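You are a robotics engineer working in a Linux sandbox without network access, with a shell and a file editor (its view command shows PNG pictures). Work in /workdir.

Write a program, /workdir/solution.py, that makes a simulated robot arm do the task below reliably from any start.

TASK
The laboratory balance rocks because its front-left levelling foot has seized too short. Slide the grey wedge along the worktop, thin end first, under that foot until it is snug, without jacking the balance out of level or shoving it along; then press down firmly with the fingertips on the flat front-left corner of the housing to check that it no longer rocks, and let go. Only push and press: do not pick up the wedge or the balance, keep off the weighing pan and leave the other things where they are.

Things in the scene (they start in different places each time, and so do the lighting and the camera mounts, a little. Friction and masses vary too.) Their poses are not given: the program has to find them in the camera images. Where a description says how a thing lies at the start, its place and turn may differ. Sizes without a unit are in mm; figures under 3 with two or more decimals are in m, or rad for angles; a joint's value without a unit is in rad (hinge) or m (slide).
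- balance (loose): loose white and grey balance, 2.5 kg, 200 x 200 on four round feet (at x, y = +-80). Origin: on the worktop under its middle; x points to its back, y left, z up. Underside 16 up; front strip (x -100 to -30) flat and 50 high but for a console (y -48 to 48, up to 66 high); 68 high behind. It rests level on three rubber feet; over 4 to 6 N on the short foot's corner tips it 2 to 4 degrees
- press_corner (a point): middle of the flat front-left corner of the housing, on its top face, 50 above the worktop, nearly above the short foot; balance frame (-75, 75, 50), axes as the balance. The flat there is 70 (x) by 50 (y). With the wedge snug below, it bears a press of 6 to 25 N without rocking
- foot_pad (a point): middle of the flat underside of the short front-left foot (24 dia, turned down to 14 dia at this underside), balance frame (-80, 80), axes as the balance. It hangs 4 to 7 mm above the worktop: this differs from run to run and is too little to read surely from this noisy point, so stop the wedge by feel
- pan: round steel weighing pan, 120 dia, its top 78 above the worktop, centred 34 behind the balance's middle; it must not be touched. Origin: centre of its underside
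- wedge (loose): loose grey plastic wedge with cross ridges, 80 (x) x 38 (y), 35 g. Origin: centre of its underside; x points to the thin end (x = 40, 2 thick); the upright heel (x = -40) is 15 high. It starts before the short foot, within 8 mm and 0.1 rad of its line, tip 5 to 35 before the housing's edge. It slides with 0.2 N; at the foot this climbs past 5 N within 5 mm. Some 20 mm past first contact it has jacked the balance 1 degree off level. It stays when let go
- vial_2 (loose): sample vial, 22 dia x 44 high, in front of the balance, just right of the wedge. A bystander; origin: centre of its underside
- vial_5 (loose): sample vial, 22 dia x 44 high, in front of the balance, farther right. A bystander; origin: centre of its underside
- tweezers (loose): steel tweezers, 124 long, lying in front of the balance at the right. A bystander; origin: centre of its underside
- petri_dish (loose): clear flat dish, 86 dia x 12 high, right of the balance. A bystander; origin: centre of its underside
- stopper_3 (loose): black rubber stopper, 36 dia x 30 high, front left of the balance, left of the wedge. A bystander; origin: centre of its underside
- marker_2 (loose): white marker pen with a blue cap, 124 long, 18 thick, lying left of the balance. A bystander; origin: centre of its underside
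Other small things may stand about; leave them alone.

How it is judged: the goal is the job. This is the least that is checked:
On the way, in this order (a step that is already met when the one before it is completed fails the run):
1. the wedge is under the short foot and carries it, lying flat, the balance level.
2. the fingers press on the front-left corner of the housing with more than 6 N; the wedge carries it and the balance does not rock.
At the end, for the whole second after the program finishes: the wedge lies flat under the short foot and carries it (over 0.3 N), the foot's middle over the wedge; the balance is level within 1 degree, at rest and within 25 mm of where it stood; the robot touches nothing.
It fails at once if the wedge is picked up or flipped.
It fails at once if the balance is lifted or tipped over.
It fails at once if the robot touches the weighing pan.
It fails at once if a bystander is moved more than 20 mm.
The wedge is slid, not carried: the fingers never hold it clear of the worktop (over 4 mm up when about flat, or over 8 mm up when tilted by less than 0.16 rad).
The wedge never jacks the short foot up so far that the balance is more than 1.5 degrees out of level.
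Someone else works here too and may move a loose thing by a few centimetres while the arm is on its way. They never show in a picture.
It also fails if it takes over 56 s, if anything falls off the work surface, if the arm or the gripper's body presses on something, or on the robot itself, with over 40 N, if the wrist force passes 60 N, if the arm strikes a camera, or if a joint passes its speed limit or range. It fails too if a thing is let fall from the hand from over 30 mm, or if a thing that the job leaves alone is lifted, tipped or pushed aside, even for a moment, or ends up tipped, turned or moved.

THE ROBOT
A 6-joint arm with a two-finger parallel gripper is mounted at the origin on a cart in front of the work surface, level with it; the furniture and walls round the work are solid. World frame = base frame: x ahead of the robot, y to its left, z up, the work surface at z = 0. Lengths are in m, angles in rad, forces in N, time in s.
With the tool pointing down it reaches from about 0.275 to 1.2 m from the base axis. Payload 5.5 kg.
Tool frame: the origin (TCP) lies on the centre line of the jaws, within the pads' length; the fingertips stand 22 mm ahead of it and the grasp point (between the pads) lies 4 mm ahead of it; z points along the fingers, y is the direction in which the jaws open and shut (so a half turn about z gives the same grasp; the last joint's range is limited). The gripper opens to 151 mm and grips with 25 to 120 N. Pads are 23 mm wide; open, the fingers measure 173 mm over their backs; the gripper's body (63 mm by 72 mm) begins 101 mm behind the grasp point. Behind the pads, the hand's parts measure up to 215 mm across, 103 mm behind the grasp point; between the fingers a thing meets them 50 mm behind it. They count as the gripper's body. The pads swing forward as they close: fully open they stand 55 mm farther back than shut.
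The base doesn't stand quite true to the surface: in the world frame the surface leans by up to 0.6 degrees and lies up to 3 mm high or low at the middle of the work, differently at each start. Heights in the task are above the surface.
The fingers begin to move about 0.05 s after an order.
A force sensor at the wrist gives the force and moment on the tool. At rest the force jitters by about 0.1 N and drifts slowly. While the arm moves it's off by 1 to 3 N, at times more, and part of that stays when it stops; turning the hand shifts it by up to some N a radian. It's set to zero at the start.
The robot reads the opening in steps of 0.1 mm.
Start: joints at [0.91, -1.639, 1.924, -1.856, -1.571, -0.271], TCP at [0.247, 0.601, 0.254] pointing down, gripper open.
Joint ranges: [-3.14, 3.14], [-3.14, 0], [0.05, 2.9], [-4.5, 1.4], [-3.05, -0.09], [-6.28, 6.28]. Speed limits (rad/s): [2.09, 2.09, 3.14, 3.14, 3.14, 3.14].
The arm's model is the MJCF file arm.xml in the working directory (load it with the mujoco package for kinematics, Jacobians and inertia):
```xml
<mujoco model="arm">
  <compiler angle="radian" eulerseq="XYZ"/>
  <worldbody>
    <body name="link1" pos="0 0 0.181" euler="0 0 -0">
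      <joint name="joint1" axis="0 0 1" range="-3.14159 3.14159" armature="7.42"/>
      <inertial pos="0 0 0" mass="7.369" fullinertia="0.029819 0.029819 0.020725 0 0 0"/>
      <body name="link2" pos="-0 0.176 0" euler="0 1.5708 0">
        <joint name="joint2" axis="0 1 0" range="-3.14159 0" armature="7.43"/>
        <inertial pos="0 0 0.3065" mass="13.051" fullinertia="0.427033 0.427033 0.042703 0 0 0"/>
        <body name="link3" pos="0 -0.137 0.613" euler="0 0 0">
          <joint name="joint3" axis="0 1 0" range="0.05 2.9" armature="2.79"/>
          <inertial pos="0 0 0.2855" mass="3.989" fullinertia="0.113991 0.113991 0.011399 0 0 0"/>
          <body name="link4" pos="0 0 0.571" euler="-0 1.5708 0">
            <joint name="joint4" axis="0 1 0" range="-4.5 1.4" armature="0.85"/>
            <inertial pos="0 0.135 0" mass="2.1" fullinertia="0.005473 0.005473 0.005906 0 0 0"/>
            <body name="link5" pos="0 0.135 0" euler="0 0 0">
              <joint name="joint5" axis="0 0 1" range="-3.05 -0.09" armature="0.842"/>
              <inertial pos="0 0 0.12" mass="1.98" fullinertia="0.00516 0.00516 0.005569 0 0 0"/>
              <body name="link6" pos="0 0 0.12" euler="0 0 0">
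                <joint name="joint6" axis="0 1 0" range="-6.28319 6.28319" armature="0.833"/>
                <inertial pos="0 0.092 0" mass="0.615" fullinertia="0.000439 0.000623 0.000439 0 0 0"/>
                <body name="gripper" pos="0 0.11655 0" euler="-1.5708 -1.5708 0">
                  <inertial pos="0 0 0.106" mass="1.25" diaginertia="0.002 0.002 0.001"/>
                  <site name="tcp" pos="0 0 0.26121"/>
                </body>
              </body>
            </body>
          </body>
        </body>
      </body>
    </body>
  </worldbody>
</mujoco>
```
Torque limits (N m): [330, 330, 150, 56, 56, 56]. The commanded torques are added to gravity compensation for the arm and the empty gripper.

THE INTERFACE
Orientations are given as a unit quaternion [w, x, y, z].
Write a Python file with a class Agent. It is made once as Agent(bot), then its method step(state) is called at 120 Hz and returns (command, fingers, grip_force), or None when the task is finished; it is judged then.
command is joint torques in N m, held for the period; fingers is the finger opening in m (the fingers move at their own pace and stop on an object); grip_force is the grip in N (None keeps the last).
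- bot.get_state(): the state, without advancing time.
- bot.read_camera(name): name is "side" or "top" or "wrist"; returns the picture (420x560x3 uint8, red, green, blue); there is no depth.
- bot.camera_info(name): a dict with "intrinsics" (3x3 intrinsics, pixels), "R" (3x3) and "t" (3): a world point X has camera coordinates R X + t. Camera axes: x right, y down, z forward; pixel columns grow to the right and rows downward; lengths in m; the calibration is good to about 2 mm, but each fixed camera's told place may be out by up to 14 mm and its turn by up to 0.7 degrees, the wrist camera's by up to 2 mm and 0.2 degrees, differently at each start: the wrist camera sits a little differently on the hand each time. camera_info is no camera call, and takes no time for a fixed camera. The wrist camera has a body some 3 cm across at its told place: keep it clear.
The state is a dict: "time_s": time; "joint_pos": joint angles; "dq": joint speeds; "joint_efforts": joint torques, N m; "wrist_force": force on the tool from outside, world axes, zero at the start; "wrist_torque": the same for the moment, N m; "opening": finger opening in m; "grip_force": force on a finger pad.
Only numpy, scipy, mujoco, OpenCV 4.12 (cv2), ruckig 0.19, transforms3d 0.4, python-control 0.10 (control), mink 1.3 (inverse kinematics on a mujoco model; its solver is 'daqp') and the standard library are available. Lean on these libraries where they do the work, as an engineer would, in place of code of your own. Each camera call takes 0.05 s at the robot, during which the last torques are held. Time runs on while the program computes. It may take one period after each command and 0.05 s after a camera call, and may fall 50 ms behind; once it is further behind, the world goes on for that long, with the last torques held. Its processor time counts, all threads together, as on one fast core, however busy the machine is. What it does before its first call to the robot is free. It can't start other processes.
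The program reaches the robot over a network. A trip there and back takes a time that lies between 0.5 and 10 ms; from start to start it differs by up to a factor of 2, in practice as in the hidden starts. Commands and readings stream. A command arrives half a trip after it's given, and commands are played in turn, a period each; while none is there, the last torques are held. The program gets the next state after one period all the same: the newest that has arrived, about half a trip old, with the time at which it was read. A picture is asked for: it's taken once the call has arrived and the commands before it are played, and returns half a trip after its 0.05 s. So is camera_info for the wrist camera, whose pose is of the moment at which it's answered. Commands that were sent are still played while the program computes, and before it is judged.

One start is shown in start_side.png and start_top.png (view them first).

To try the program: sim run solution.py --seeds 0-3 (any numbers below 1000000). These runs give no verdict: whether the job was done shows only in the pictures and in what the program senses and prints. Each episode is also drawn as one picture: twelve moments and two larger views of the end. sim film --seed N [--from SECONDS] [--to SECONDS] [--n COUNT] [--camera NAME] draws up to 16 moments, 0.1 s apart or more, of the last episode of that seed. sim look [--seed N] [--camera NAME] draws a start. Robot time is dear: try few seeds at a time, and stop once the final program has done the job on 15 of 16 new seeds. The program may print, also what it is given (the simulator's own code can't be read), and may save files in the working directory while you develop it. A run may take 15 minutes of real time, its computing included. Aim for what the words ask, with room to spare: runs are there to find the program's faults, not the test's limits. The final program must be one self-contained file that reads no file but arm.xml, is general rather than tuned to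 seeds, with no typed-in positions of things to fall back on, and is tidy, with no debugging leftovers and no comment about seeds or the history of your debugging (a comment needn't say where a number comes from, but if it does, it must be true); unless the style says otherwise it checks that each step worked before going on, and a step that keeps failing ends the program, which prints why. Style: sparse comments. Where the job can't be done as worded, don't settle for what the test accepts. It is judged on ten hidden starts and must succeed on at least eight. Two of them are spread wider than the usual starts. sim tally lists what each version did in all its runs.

```bash
cd /workdir; ls -la; sim --help; sim run --help; sim film --help; sim look --help; nproc
```

View /workdir/start_side.png

View /workdir/start_top.png

```text
total 740
drwxr-xr-x  3 agent agent   4096 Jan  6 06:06 .
drwxr-xr-x 23 root  root    4096 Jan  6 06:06 ..
-rw-r--r--  1 agent agent   1917 Jan  1  1970 arm.xml
drwxr-xr-x  2 agent agent   4096 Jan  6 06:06 pics
-rw-r--r--  1 agent agent 391842 Jan  1  1970 start_side.png
-rw-r--r--  1 agent agent 345921 Jan  1  1970 start_top.png
usage: sim [-h] {run,look,film,tally} ...

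positional arguments:
  {run,look,film,tally}

options:
  -h, --help            show this help message and exit
usage: sim run [-h] [--seeds SEEDS] [--film] program

positional arguments:
  program

options:
  -h, --help     show this help message and exit
  --seeds SEEDS
  --film
usage: sim film [-h] [--seed SEED] [--from START] [--to STOP] [--n N]
                [--camera CAMERA]

options:
  -h, --help       show this help message and exit
  --seed SEED
  --from START
  --to STOP
  --n N
  --camera CAMERA
usage: sim look [-h] [--seed SEED] [--camera CAMERA]

options:
  -h, --help       show this help message and exit
  --seed SEED
  --camera CAMERA
4
```

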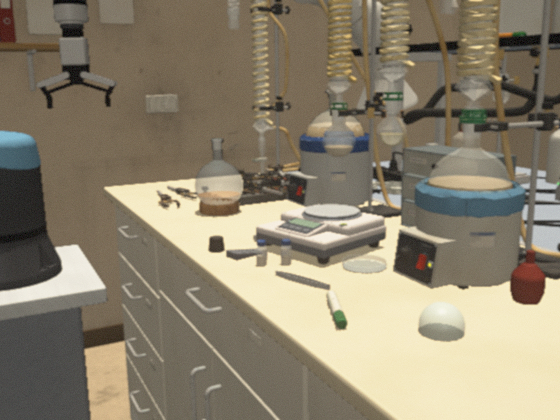

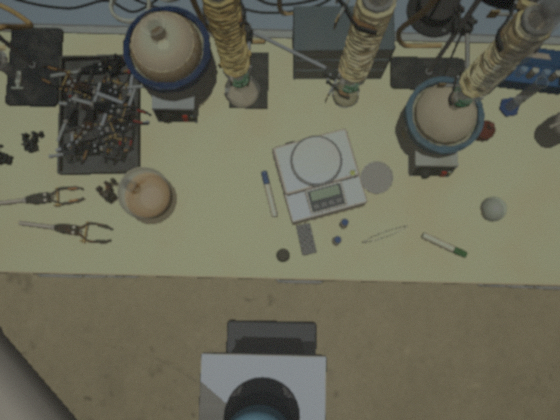

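```bash
cd /workdir; for s in 0 1 2 3 4 5; do sim look --seed $s --camera top; done; sim look --seed 0 --camera wrist; sim look --seed 0; ls pics; sim tally; python -c "import mujoco,cv2;print(mujoco.__version__)"; python -c "import matplotlib"
```

```text
picture: /workdir/pics/look_1.png
picture: /workdir/pics/look_2.png
picture: /workdir/pics/look_3.png
picture: /workdir/pics/look_4.png
picture: /workdir/pics/look_5.png
picture: /workdir/pics/look_6.png
picture: /workdir/pics/look_7.png
picture: /workdir/pics/look_8.png
look_1.png
look_2.png
look_3.png
look_4.png
look_5.png
look_6.png
look_7.png
look_8.png
no runs yet
3.10.0
```

```bash
cd /workdir; python -c "
import cv2,numpy as np
im=[cv2.imread(f'pics/look_{i}.png') for i in range(1,9)]
print([i.shape for i in im])
cv2.imwrite('m.png',np.vstack([np.hstack(im[:3]),np.hstack(im[3:6])]))
"
```

View /workdir/m.png

View /workdir/pics/look_8.png

View /workdir/pics/look_7.png

```text
[(420, 560, 3), (420, 560, 3), (420, 560, 3), (420, 560, 3), (420, 560, 3), (420, 560, 3), (420, 560, 3), (420, 560, 3)]
```

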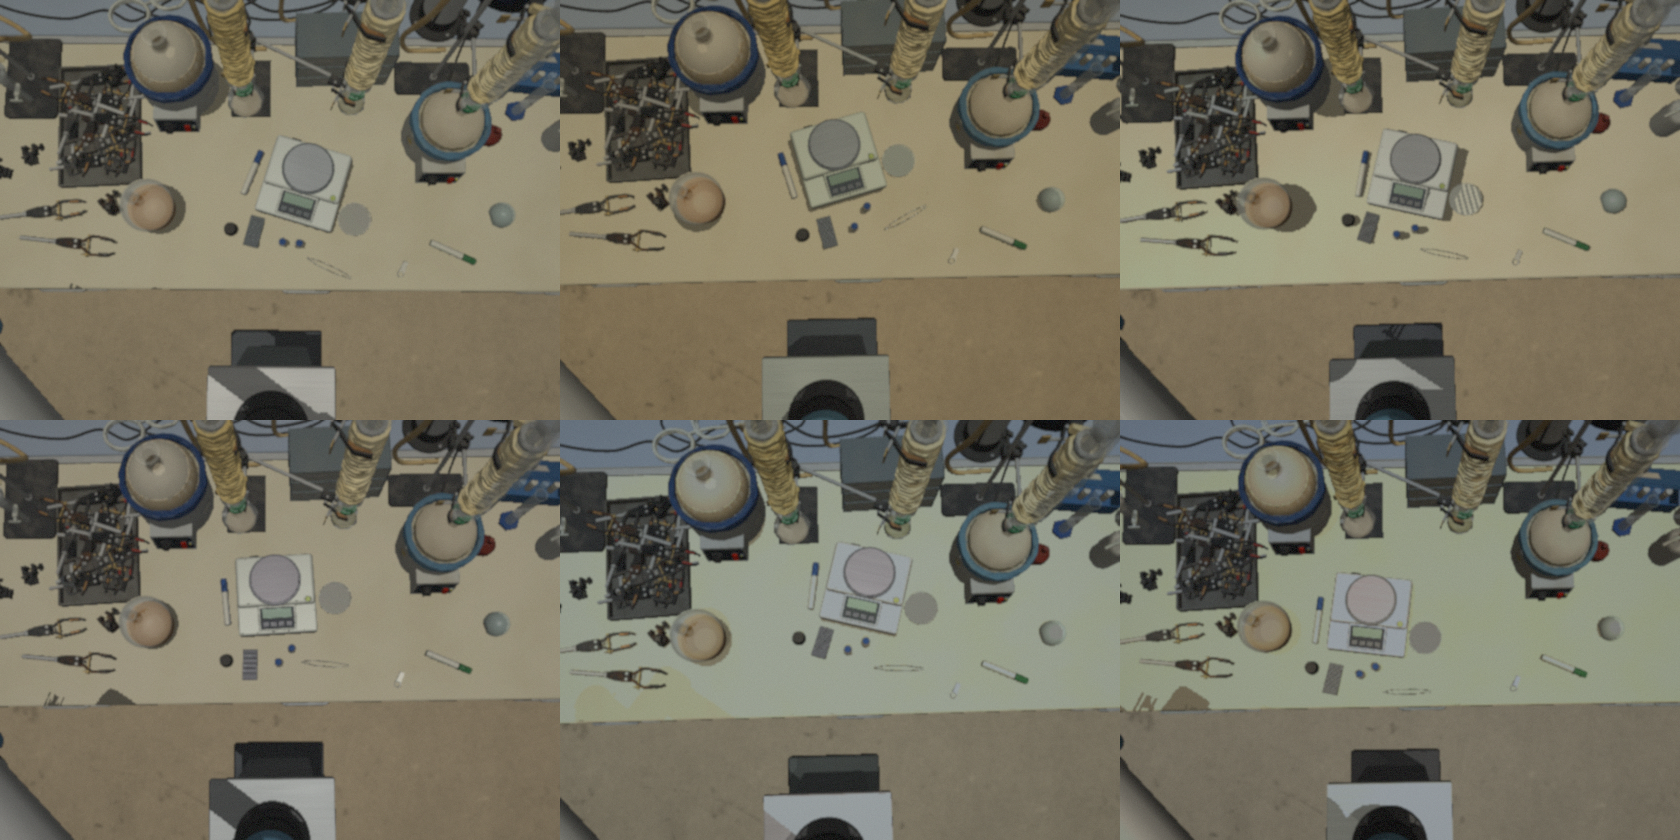

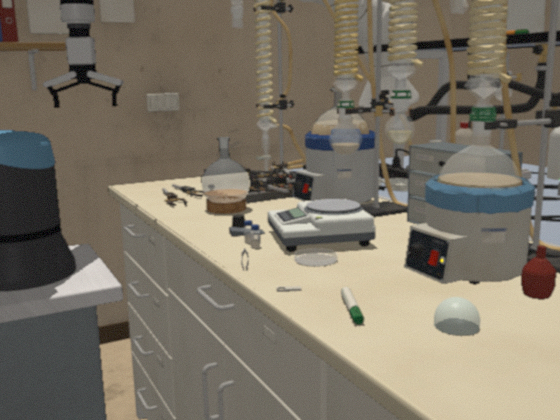

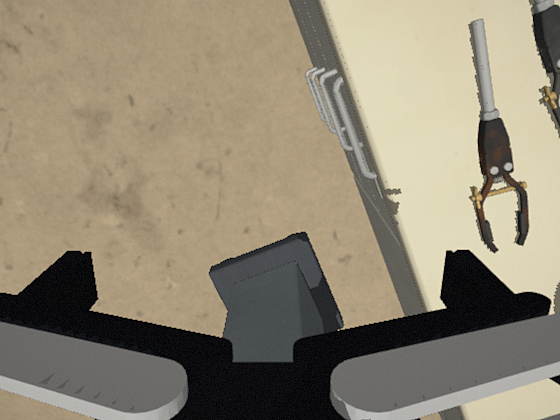

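```bash
cd /workdir; mkdir -p d; cat > probe.py <<'E'
import numpy as np, mujoco, cv2, pickle,os,sys
np.set_printoptions(precision=4,suppress=True)
class Agent:
    def __init__(s,bot):
        s.bot=bot; s.m=mujoco.MjModel.from_xml_path('arm.xml'); s.d=mujoco.MjData(s.m)
        st=bot.get_state(); print(st)
        s.q0=np.array(st['joint_pos'])
        s.d.qpos[:]=s.q0; mujoco.mj_forward(s.m,s.d)
        p=s.d.site_xpos[0]; R=s.d.site_xmat[0].reshape(3,3); print(p,R)
        for c in ['top','side','wrist']:
            i=bot.camera_info(c); print(c,i); Rc=np.array(i['R']); C=-Rc.T@np.array(i['t']); print('C',C)
        print('in tool',R.T@(C-p),R.T@Rc.T)
        s.n=0
    def step(s,st):
        s.n+=1
        if s.n%20==0: print(st['time_s'],st['opening'],st['wrist_force'],np.array(st['joint_pos'])-s.q0)
        if s.n==200:
            cv2.imwrite('d/closed.png',s.bot.read_camera('wrist')[...,::-1]); return None
        return np.array([2000,2000,1000,200,200,200])*(s.q0-st['joint_pos'])-np.array([150,150,70,15,15,15])*np.array(st['dq']),0.0,40
E
sim run probe.py --seeds 0
```

```text
seed 0: ran (3.02 s)
  peaks (forces smoothed over 0.04 s; joint_speed as a share of its limit): {'wrist_N': 0.51, 'joint_speed': 0.0}
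  printed:
    {'time_s': 0.0, 'joint_pos': array([ 0.91  , -1.6383,  1.9252, -1.856 , -1.5708, -0.271 ]), 'dq': array([ 0.0006, -0.0004, -0.0012, -0.0005, -0.001 , -0.    ]), 'joint_efforts': array([  0.0229, -40.7421, -47.1008,  -4.5483,  -0.0195,   0.0155]), 'wrist_force': array([0., 0., 0.]), 'wrist_torque': array([-0.0001, -0.0008,  0.0005]), 'grip_force': 0.0, 'opening': 0.150855}
    [0.2466 0.6008 0.2531] [[ 0.38    0.925  -0.001 ]
     [ 0.925  -0.38   -0.0013]
     [-0.0016 -0.0004 -1.    ]]
    top {'intrinsics': array([[535.508 ,   0.    , 286.3505],
           [  0.    , 535.508 , 211.7819],
           [  0.    ,   0.    ,   1.    ]]), 'R': array([[-0.003 , -1.    , -0.0042],
           [-0.9922,  0.0035, -0.1247],
           [ 0.1247,  0.0038, -0.9922]]), 't': array([-0.0341,  0.5447,  1.3262])}
    C [ 0.375  -0.0411  1.3836]
    side {'intrinsics': array([[602.8758,   0.    , 279.307 ],
           [  0.    , 602.8758, 207.5177],
           [  0.    ,   0.    ,   1.    ]]), 'R': array([[ 0.8869, -0.4608, -0.0319],
           [-0.127 , -0.1768, -0.976 ],
           [ 0.4441,  0.8697, -0.2154]]), 't': array([-0.4862,  0.1268,  1.153 ])}
    C [-0.0647 -1.2044  0.3565]
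    wrist {'intrinsics': array([[429.4101,   0.    , 280.1247],
           [  0.    , 429.4101, 208.0455],
           [  0.    ,   0.    ,   1.    ]]), 'R': array([[ 0.9251, -0.3797, -0.0005],
           [-0.3598, -0.877 ,  0.3185],
           [-0.1214, -0.2944, -0.9479]]), 't': array([-0.0053,  0.5524,  0.6648])}
    C [0.2843 0.6781 0.4542]
    in tool [ 0.0856  0.0054 -0.2013] [[ 0.0003 -0.9484 -0.317 ]
     [ 1.      0.0003  0.    ]
     [ 0.0001 -0.317   0.9484]]
    0.1667 0.140798 [0.1033 0.0761 0.0313] [ 0.     -0.     -0.0001 -0.0001 -0.     -0.    ]
    0.3333 0.115825 [-0.1193  0.1383 -0.1971] [-0.  0. -0.  0.  0.  0.]
    0.5 0.083281 [ 0.0354 -0.0794 -0.2726] [-0.  0.  0.  0. -0. -0.]
    0.6667 0.056499999999999995 [-0.1745  0.1128 -0.1117] [ 0.  0. -0.  0.  0. -0.]
    0.8333 0.029831999999999997 [-0.0063 -0.1241  0.0057] [ 0. -0. -0. -0.  0.  0.]
    1.0 0.0031639999999999997 [ 0.0683 -0.0836 -0.2074] [-0. -0.  0.  0. -0.  0.]
    1.1667 0.0 [-0.0429  0.092  -0.2354] [-0. -0.  0.  0.  0. -0.]
    1.3333 -0.0 [-0.0733  0.0243 -0.0563] [-0.  0.  0.  0. -0.  0.]
    1.5 0.0 [-0.1164 -0.0397 -0.0622] [ 0.  0. -0. -0. -0.  0.]
    1.6667 0.0 [ 0.1883 -0.0297 -0.0434] [-0. -0.  0.  0.  0.  0.]
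seed 0 drawn, picture: /workdir/pics/film_1_0.png
1 run
```

View /workdir/d/closed.png

View /workdir/pics/film_1_0.png

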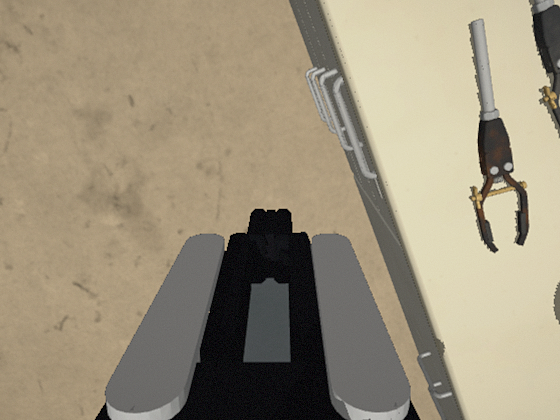

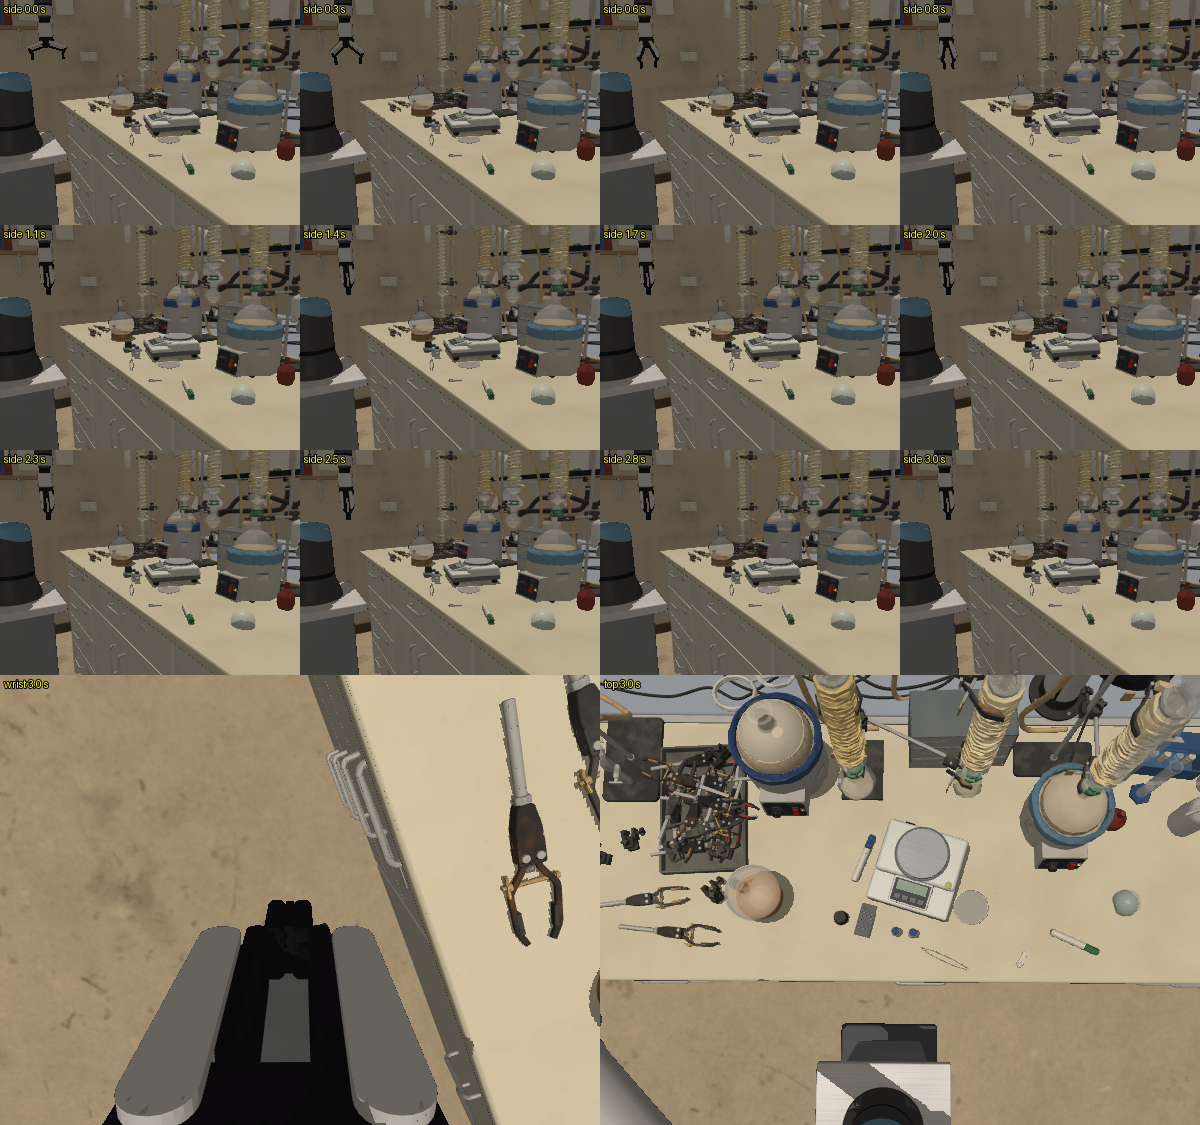

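```bash
cd /workdir; cat > probe.py <<'E'
import numpy as np, mujoco, cv2, pickle,os,sys
from scipy.spatial.transform import Rotation as Rot
np.set_printoptions(precision=4,suppress=True,linewidth=150)
DT=1/120
def down(yaw):
    c,s=np.cos(yaw),np.sin(yaw); return np.array([[c,s,0],[s,-c,0],[0,0,-1.]])
class Agent:
    def __init__(s,bot):
        s.bot=bot; s.m=mujoco.MjModel.from_xml_path('arm.xml'); s.d=mujoco.MjData(s.m); s.m.opt.gravity[:]=0
        s.st=bot.get_state(); s.qr=np.array(s.st['joint_pos']); s.vr=np.zeros(6); s.ar=np.zeros(6); s.I=np.zeros(6)
        s.g=s.run(); s.log=[]; s.shots=[]; s.open=0.15
    def fk(s,q):
        s.d.qpos[:]=q; mujoco.mj_kinematics(s.m,s.d); mujoco.mj_comPos(s.m,s.d)
        return s.d.site_xpos[0].copy(), s.d.site_xmat[0].reshape(3,3).copy()
    def ik(s,p,R,q):
        q=q.copy(); J=np.zeros((6,6))
        for _ in range(20):
            p0,R0=s.fk(q); e=np.r_[p-p0,Rot.from_matrix(R@R0.T).as_rotvec()]
            if abs(e).max()<1e-7: break
            mujoco.mj_jacSite(s.m,s.d,J[:3],J[3:],0); q+=np.linalg.solve(J,e)
        return q
    def move(s,p,yaw,T):
        p0,R0=s.fk(s.qr); y0=np.arctan2(R0[1,0],R0[0,0]); n=int(T/DT)
        for i in range(1,n+1):
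            u=i/n; u=u**3*(10-15*u+6*u*u)
            q=s.ik(p0+(np.array(p)-p0)*u,down(y0+(yaw-y0)*u),s.qr) if i>0 else s.qr
            v=(q-s.qr)/DT; s.ar=np.clip((v-s.vr)/DT,-8,8); s.vr=v; s.qr=q
            yield
        s.vr=np.zeros(6); s.ar=np.zeros(6)
    def wait(s,T):
        for _ in range(int(T/DT)): yield
    def shot(s,c):
        s.shots.append((c,s.bot.read_camera(c),s.bot.camera_info(c),s.st['joint_pos']))
    def run(s):
        s.shot('top'); s.shot('side')
        p,R=s.fk(s.qr); s.qr=s.ik(p,down(np.arctan2(R[1,0],R[0,0])),s.qr)
        yield from s.wait(.1)
        yield from s.move([0.58,-0.05,0.3],-0.3,2.5); yield from s.wait(.3); s.shot('wrist'); s.open=0
        yield from s.move([0.54,0.0,0.16],-0.3,1.2); yield from s.wait(.3); s.shot('wrist')
        yield from s.move([0.47,0.04,0.09],-0.3,1.2); yield from s.wait(.3); s.shot('wrist')
        yield from s.move([0.56,-0.04,0.12],-0.3,1.2); yield from s.wait(.3); s.shot('wrist'); s.shot('side')
        yield from s.move([0.53,-0.03,0.12],-0.3,3); yield from s.wait(.5)
        pickle.dump((s.shots,s.log),open('d/p.pkl','wb'))
    def step(s,st):
        s.st=st
        try: next(s.g)
        except StopIteration: return None
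        q=np.array(st['joint_pos']); dq=np.array(st['dq'])
        s.d.qpos[:]=q; s.d.qvel[:]=s.vr; mujoco.mj_forward(s.m,s.d)
        M=np.zeros((6,6)); mujoco.mj_fullM(s.m,s.d,M)
        e=s.qr-q; w=28
        s.I+=M@(w*w*6*e)*DT
        tau=M@(s.ar+w*w*e+1.6*w*(s.vr-dq))+s.I+s.d.qfrc_bias
        s.log.append(np.r_[st['time_s'],q,dq,s.qr,s.vr,tau,st['wrist_force'],s.fk(q)[0],s.fk(s.qr)[0],s.I,M@s.ar])
        return tau,s.open,40
E
python - <<'E'
import mujoco; print(mujoco.mj_fullM.__doc__)
E
```

```text
mj_fullM(m: mujoco._structs.MjModel, d: mujoco._structs.MjData, dst: typing.Annotated[numpy.typing.NDArray[numpy.float64], "[m, n]", "flags.writeable", "flags.c_contiguous"]) -> None

Convert sparse inertia matrix into full (i.e. dense) matrix.
```

```bash
cd /workdir; sim run probe.py --seeds 0; python - <<'E'
import pickle,numpy as np,cv2
import matplotlib; matplotlib.use('Agg'); import matplotlib.pyplot as P
sh,L=pickle.load(open('d/p.pkl','rb')); L=np.array(L); t=L[:,0]
w=[s[1][...,::-1] for s in sh if s[0]=='wrist']
cv2.imwrite('m.png',cv2.resize(np.vstack([np.hstack(w[:2]),np.hstack(w[2:4])]),None,fx=1.6,fy=1.6,interpolation=cv2.INTER_CUBIC))
f,a=P.subplots(5,1,figsize=(15,14))
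a[0].plot(t,(L[:,34:37]-L[:,37:40])*1e3);a[1].plot(t,L[:,31:34]);a[2].plot(t,L[:,25:31]-L[:,46:52]);a[3].plot(t,L[:,7:13]);a[4].plot(t,L[:,40:46])
for x in a:x.grid()
P.tight_layout();P.savefig('p.png')
E
```

View /workdir/m.png

View /workdir/p.png

```text
seed 0: stopped at 0.74 s: the force at the wrist passed 60 N (0.74 s)
  peaks (forces smoothed over 0.04 s; joint_speed as a share of its limit): {'wrist_N': 60.33, 'joint_speed': 0.21}
seed 0 drawn, picture: /workdir/pics/film_2_0.png
1 run
Traceback (most recent call last):
  File "<stdin>", line 3, in <module>
FileNotFoundError: [Errno 2] No such file or directory: 'd/p.pkl'
```

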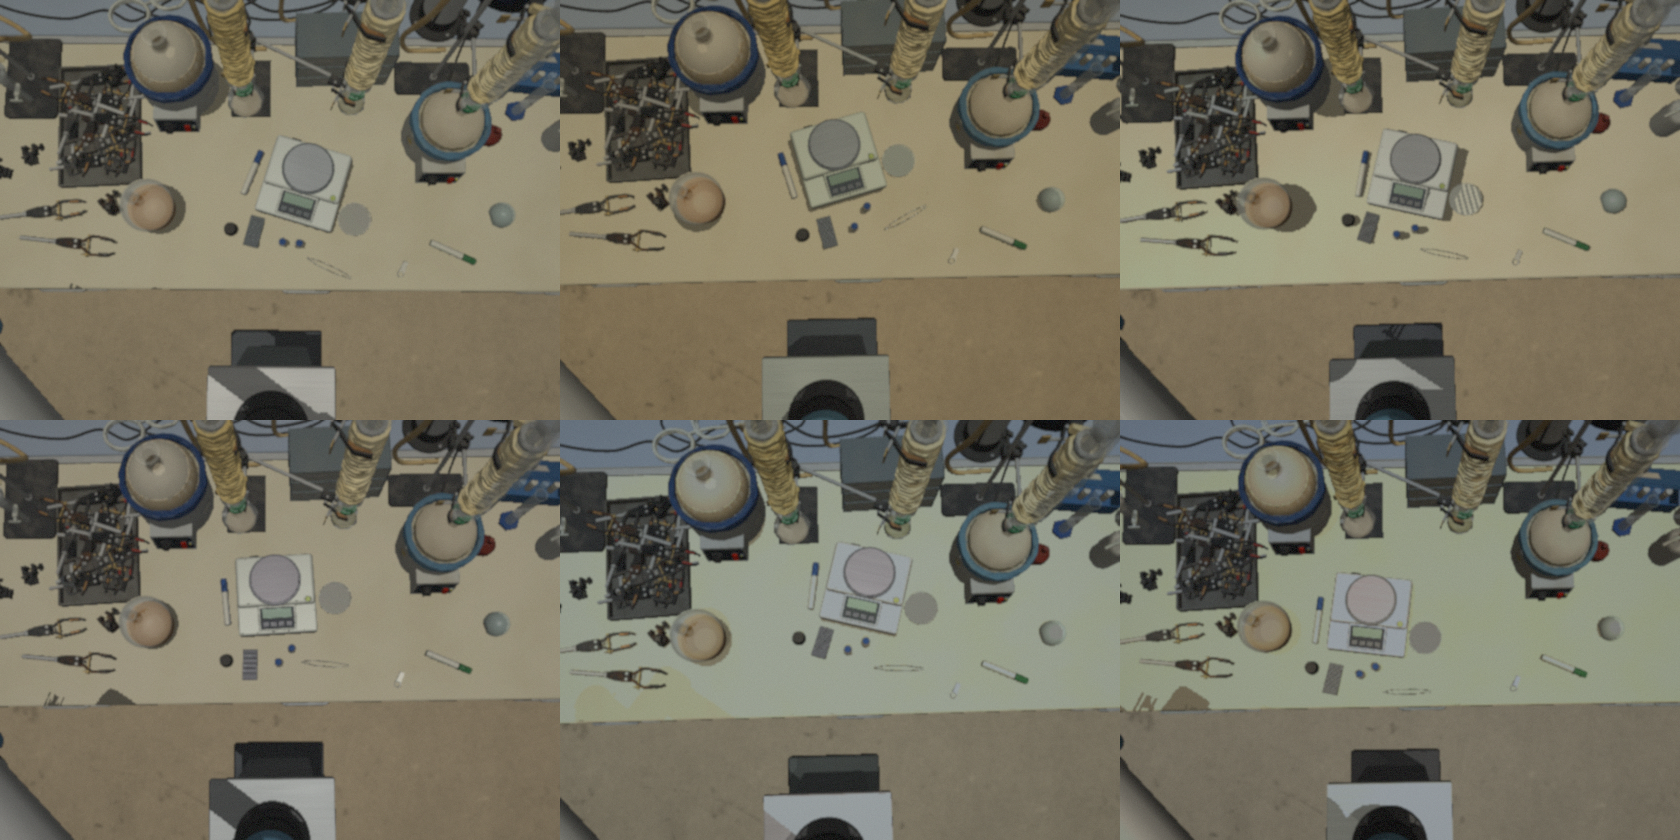

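```text
The path /workdir/p.png does not exist. Please provide a valid path.
```

```bash
cd /workdir; python - <<'E'
s=open('probe.py').read()
s=s.replace("w=28","w=15").replace("w*w*6*e","w*w*3*e").replace("1.6*w*","1.5*w*")
s=s.replace("        return tau,s.open,40","        if np.linalg.norm(st['wrist_force'])>25:\n            pickle.dump((s.shots,s.log),open('d/p.pkl','wb')); return None\n        return tau,s.open,40")
open('probe.py','w').write(s)
E
cat > pl.py <<'E'
import pickle,numpy as np,cv2
import matplotlib; matplotlib.use('Agg'); import matplotlib.pyplot as P
sh,L=pickle.load(open('d/p.pkl','rb')); L=np.array(L); t=L[:,0]
f,a=P.subplots(5,1,figsize=(15,14))
a[0].plot(t,(L[:,34:37]-L[:,37:40])*1e3);a[1].plot(t,L[:,31:34]);a[2].plot(t,L[:,25:31]-L[:,46:52]);a[3].plot(t,L[:,7:13]);a[4].plot(t,L[:,40:46])
for x in a:x.grid()
P.tight_layout();P.savefig('p.png')
print(np.unique(np.round(np.diff(t),4),return_counts=True))
w=[s[1][...,::-1] for s in sh if s[0]=='wrist']
cv2.imwrite('m.png',cv2.resize(np.vstack([np.hstack(w[:2]),np.hstack(w[2:4])]),None,fx=1.6,fy=1.6,interpolation=cv2.INTER_CUBIC))
E
sim run probe.py --seeds 0; python pl.py
```

View /workdir/p.png

```text
seed 0: ran (12.62 s)
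  peaks (forces smoothed over 0.04 s; joint_speed as a share of its limit): {'wrist_N': 1.28, 'joint_speed': 0.55}
seed 0 drawn, picture: /workdir/pics/film_3_0.png
1 run
(array([0.0083, 0.0084, 0.0666, 0.075 , 0.1167, 0.125 ]), array([868, 434,   1,   2,   1,   1]))
```

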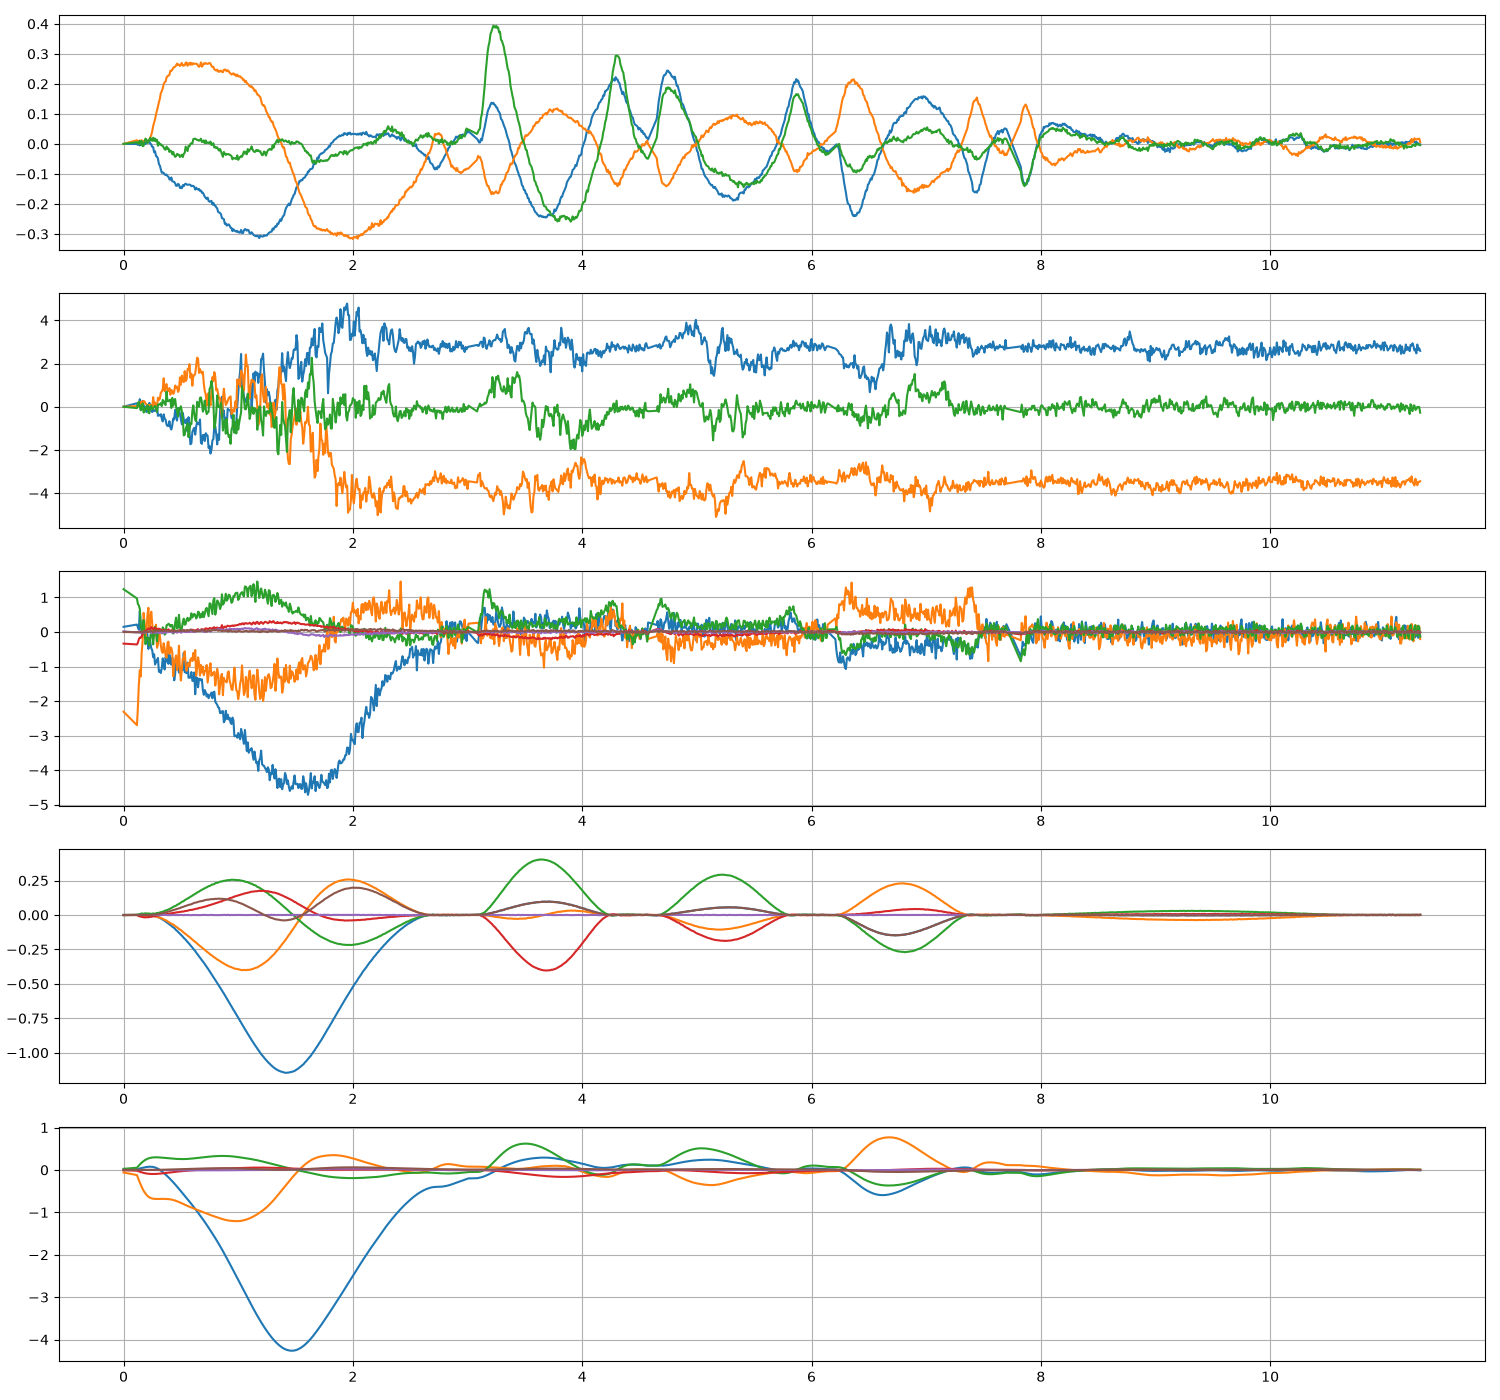

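View /workdir/m.png

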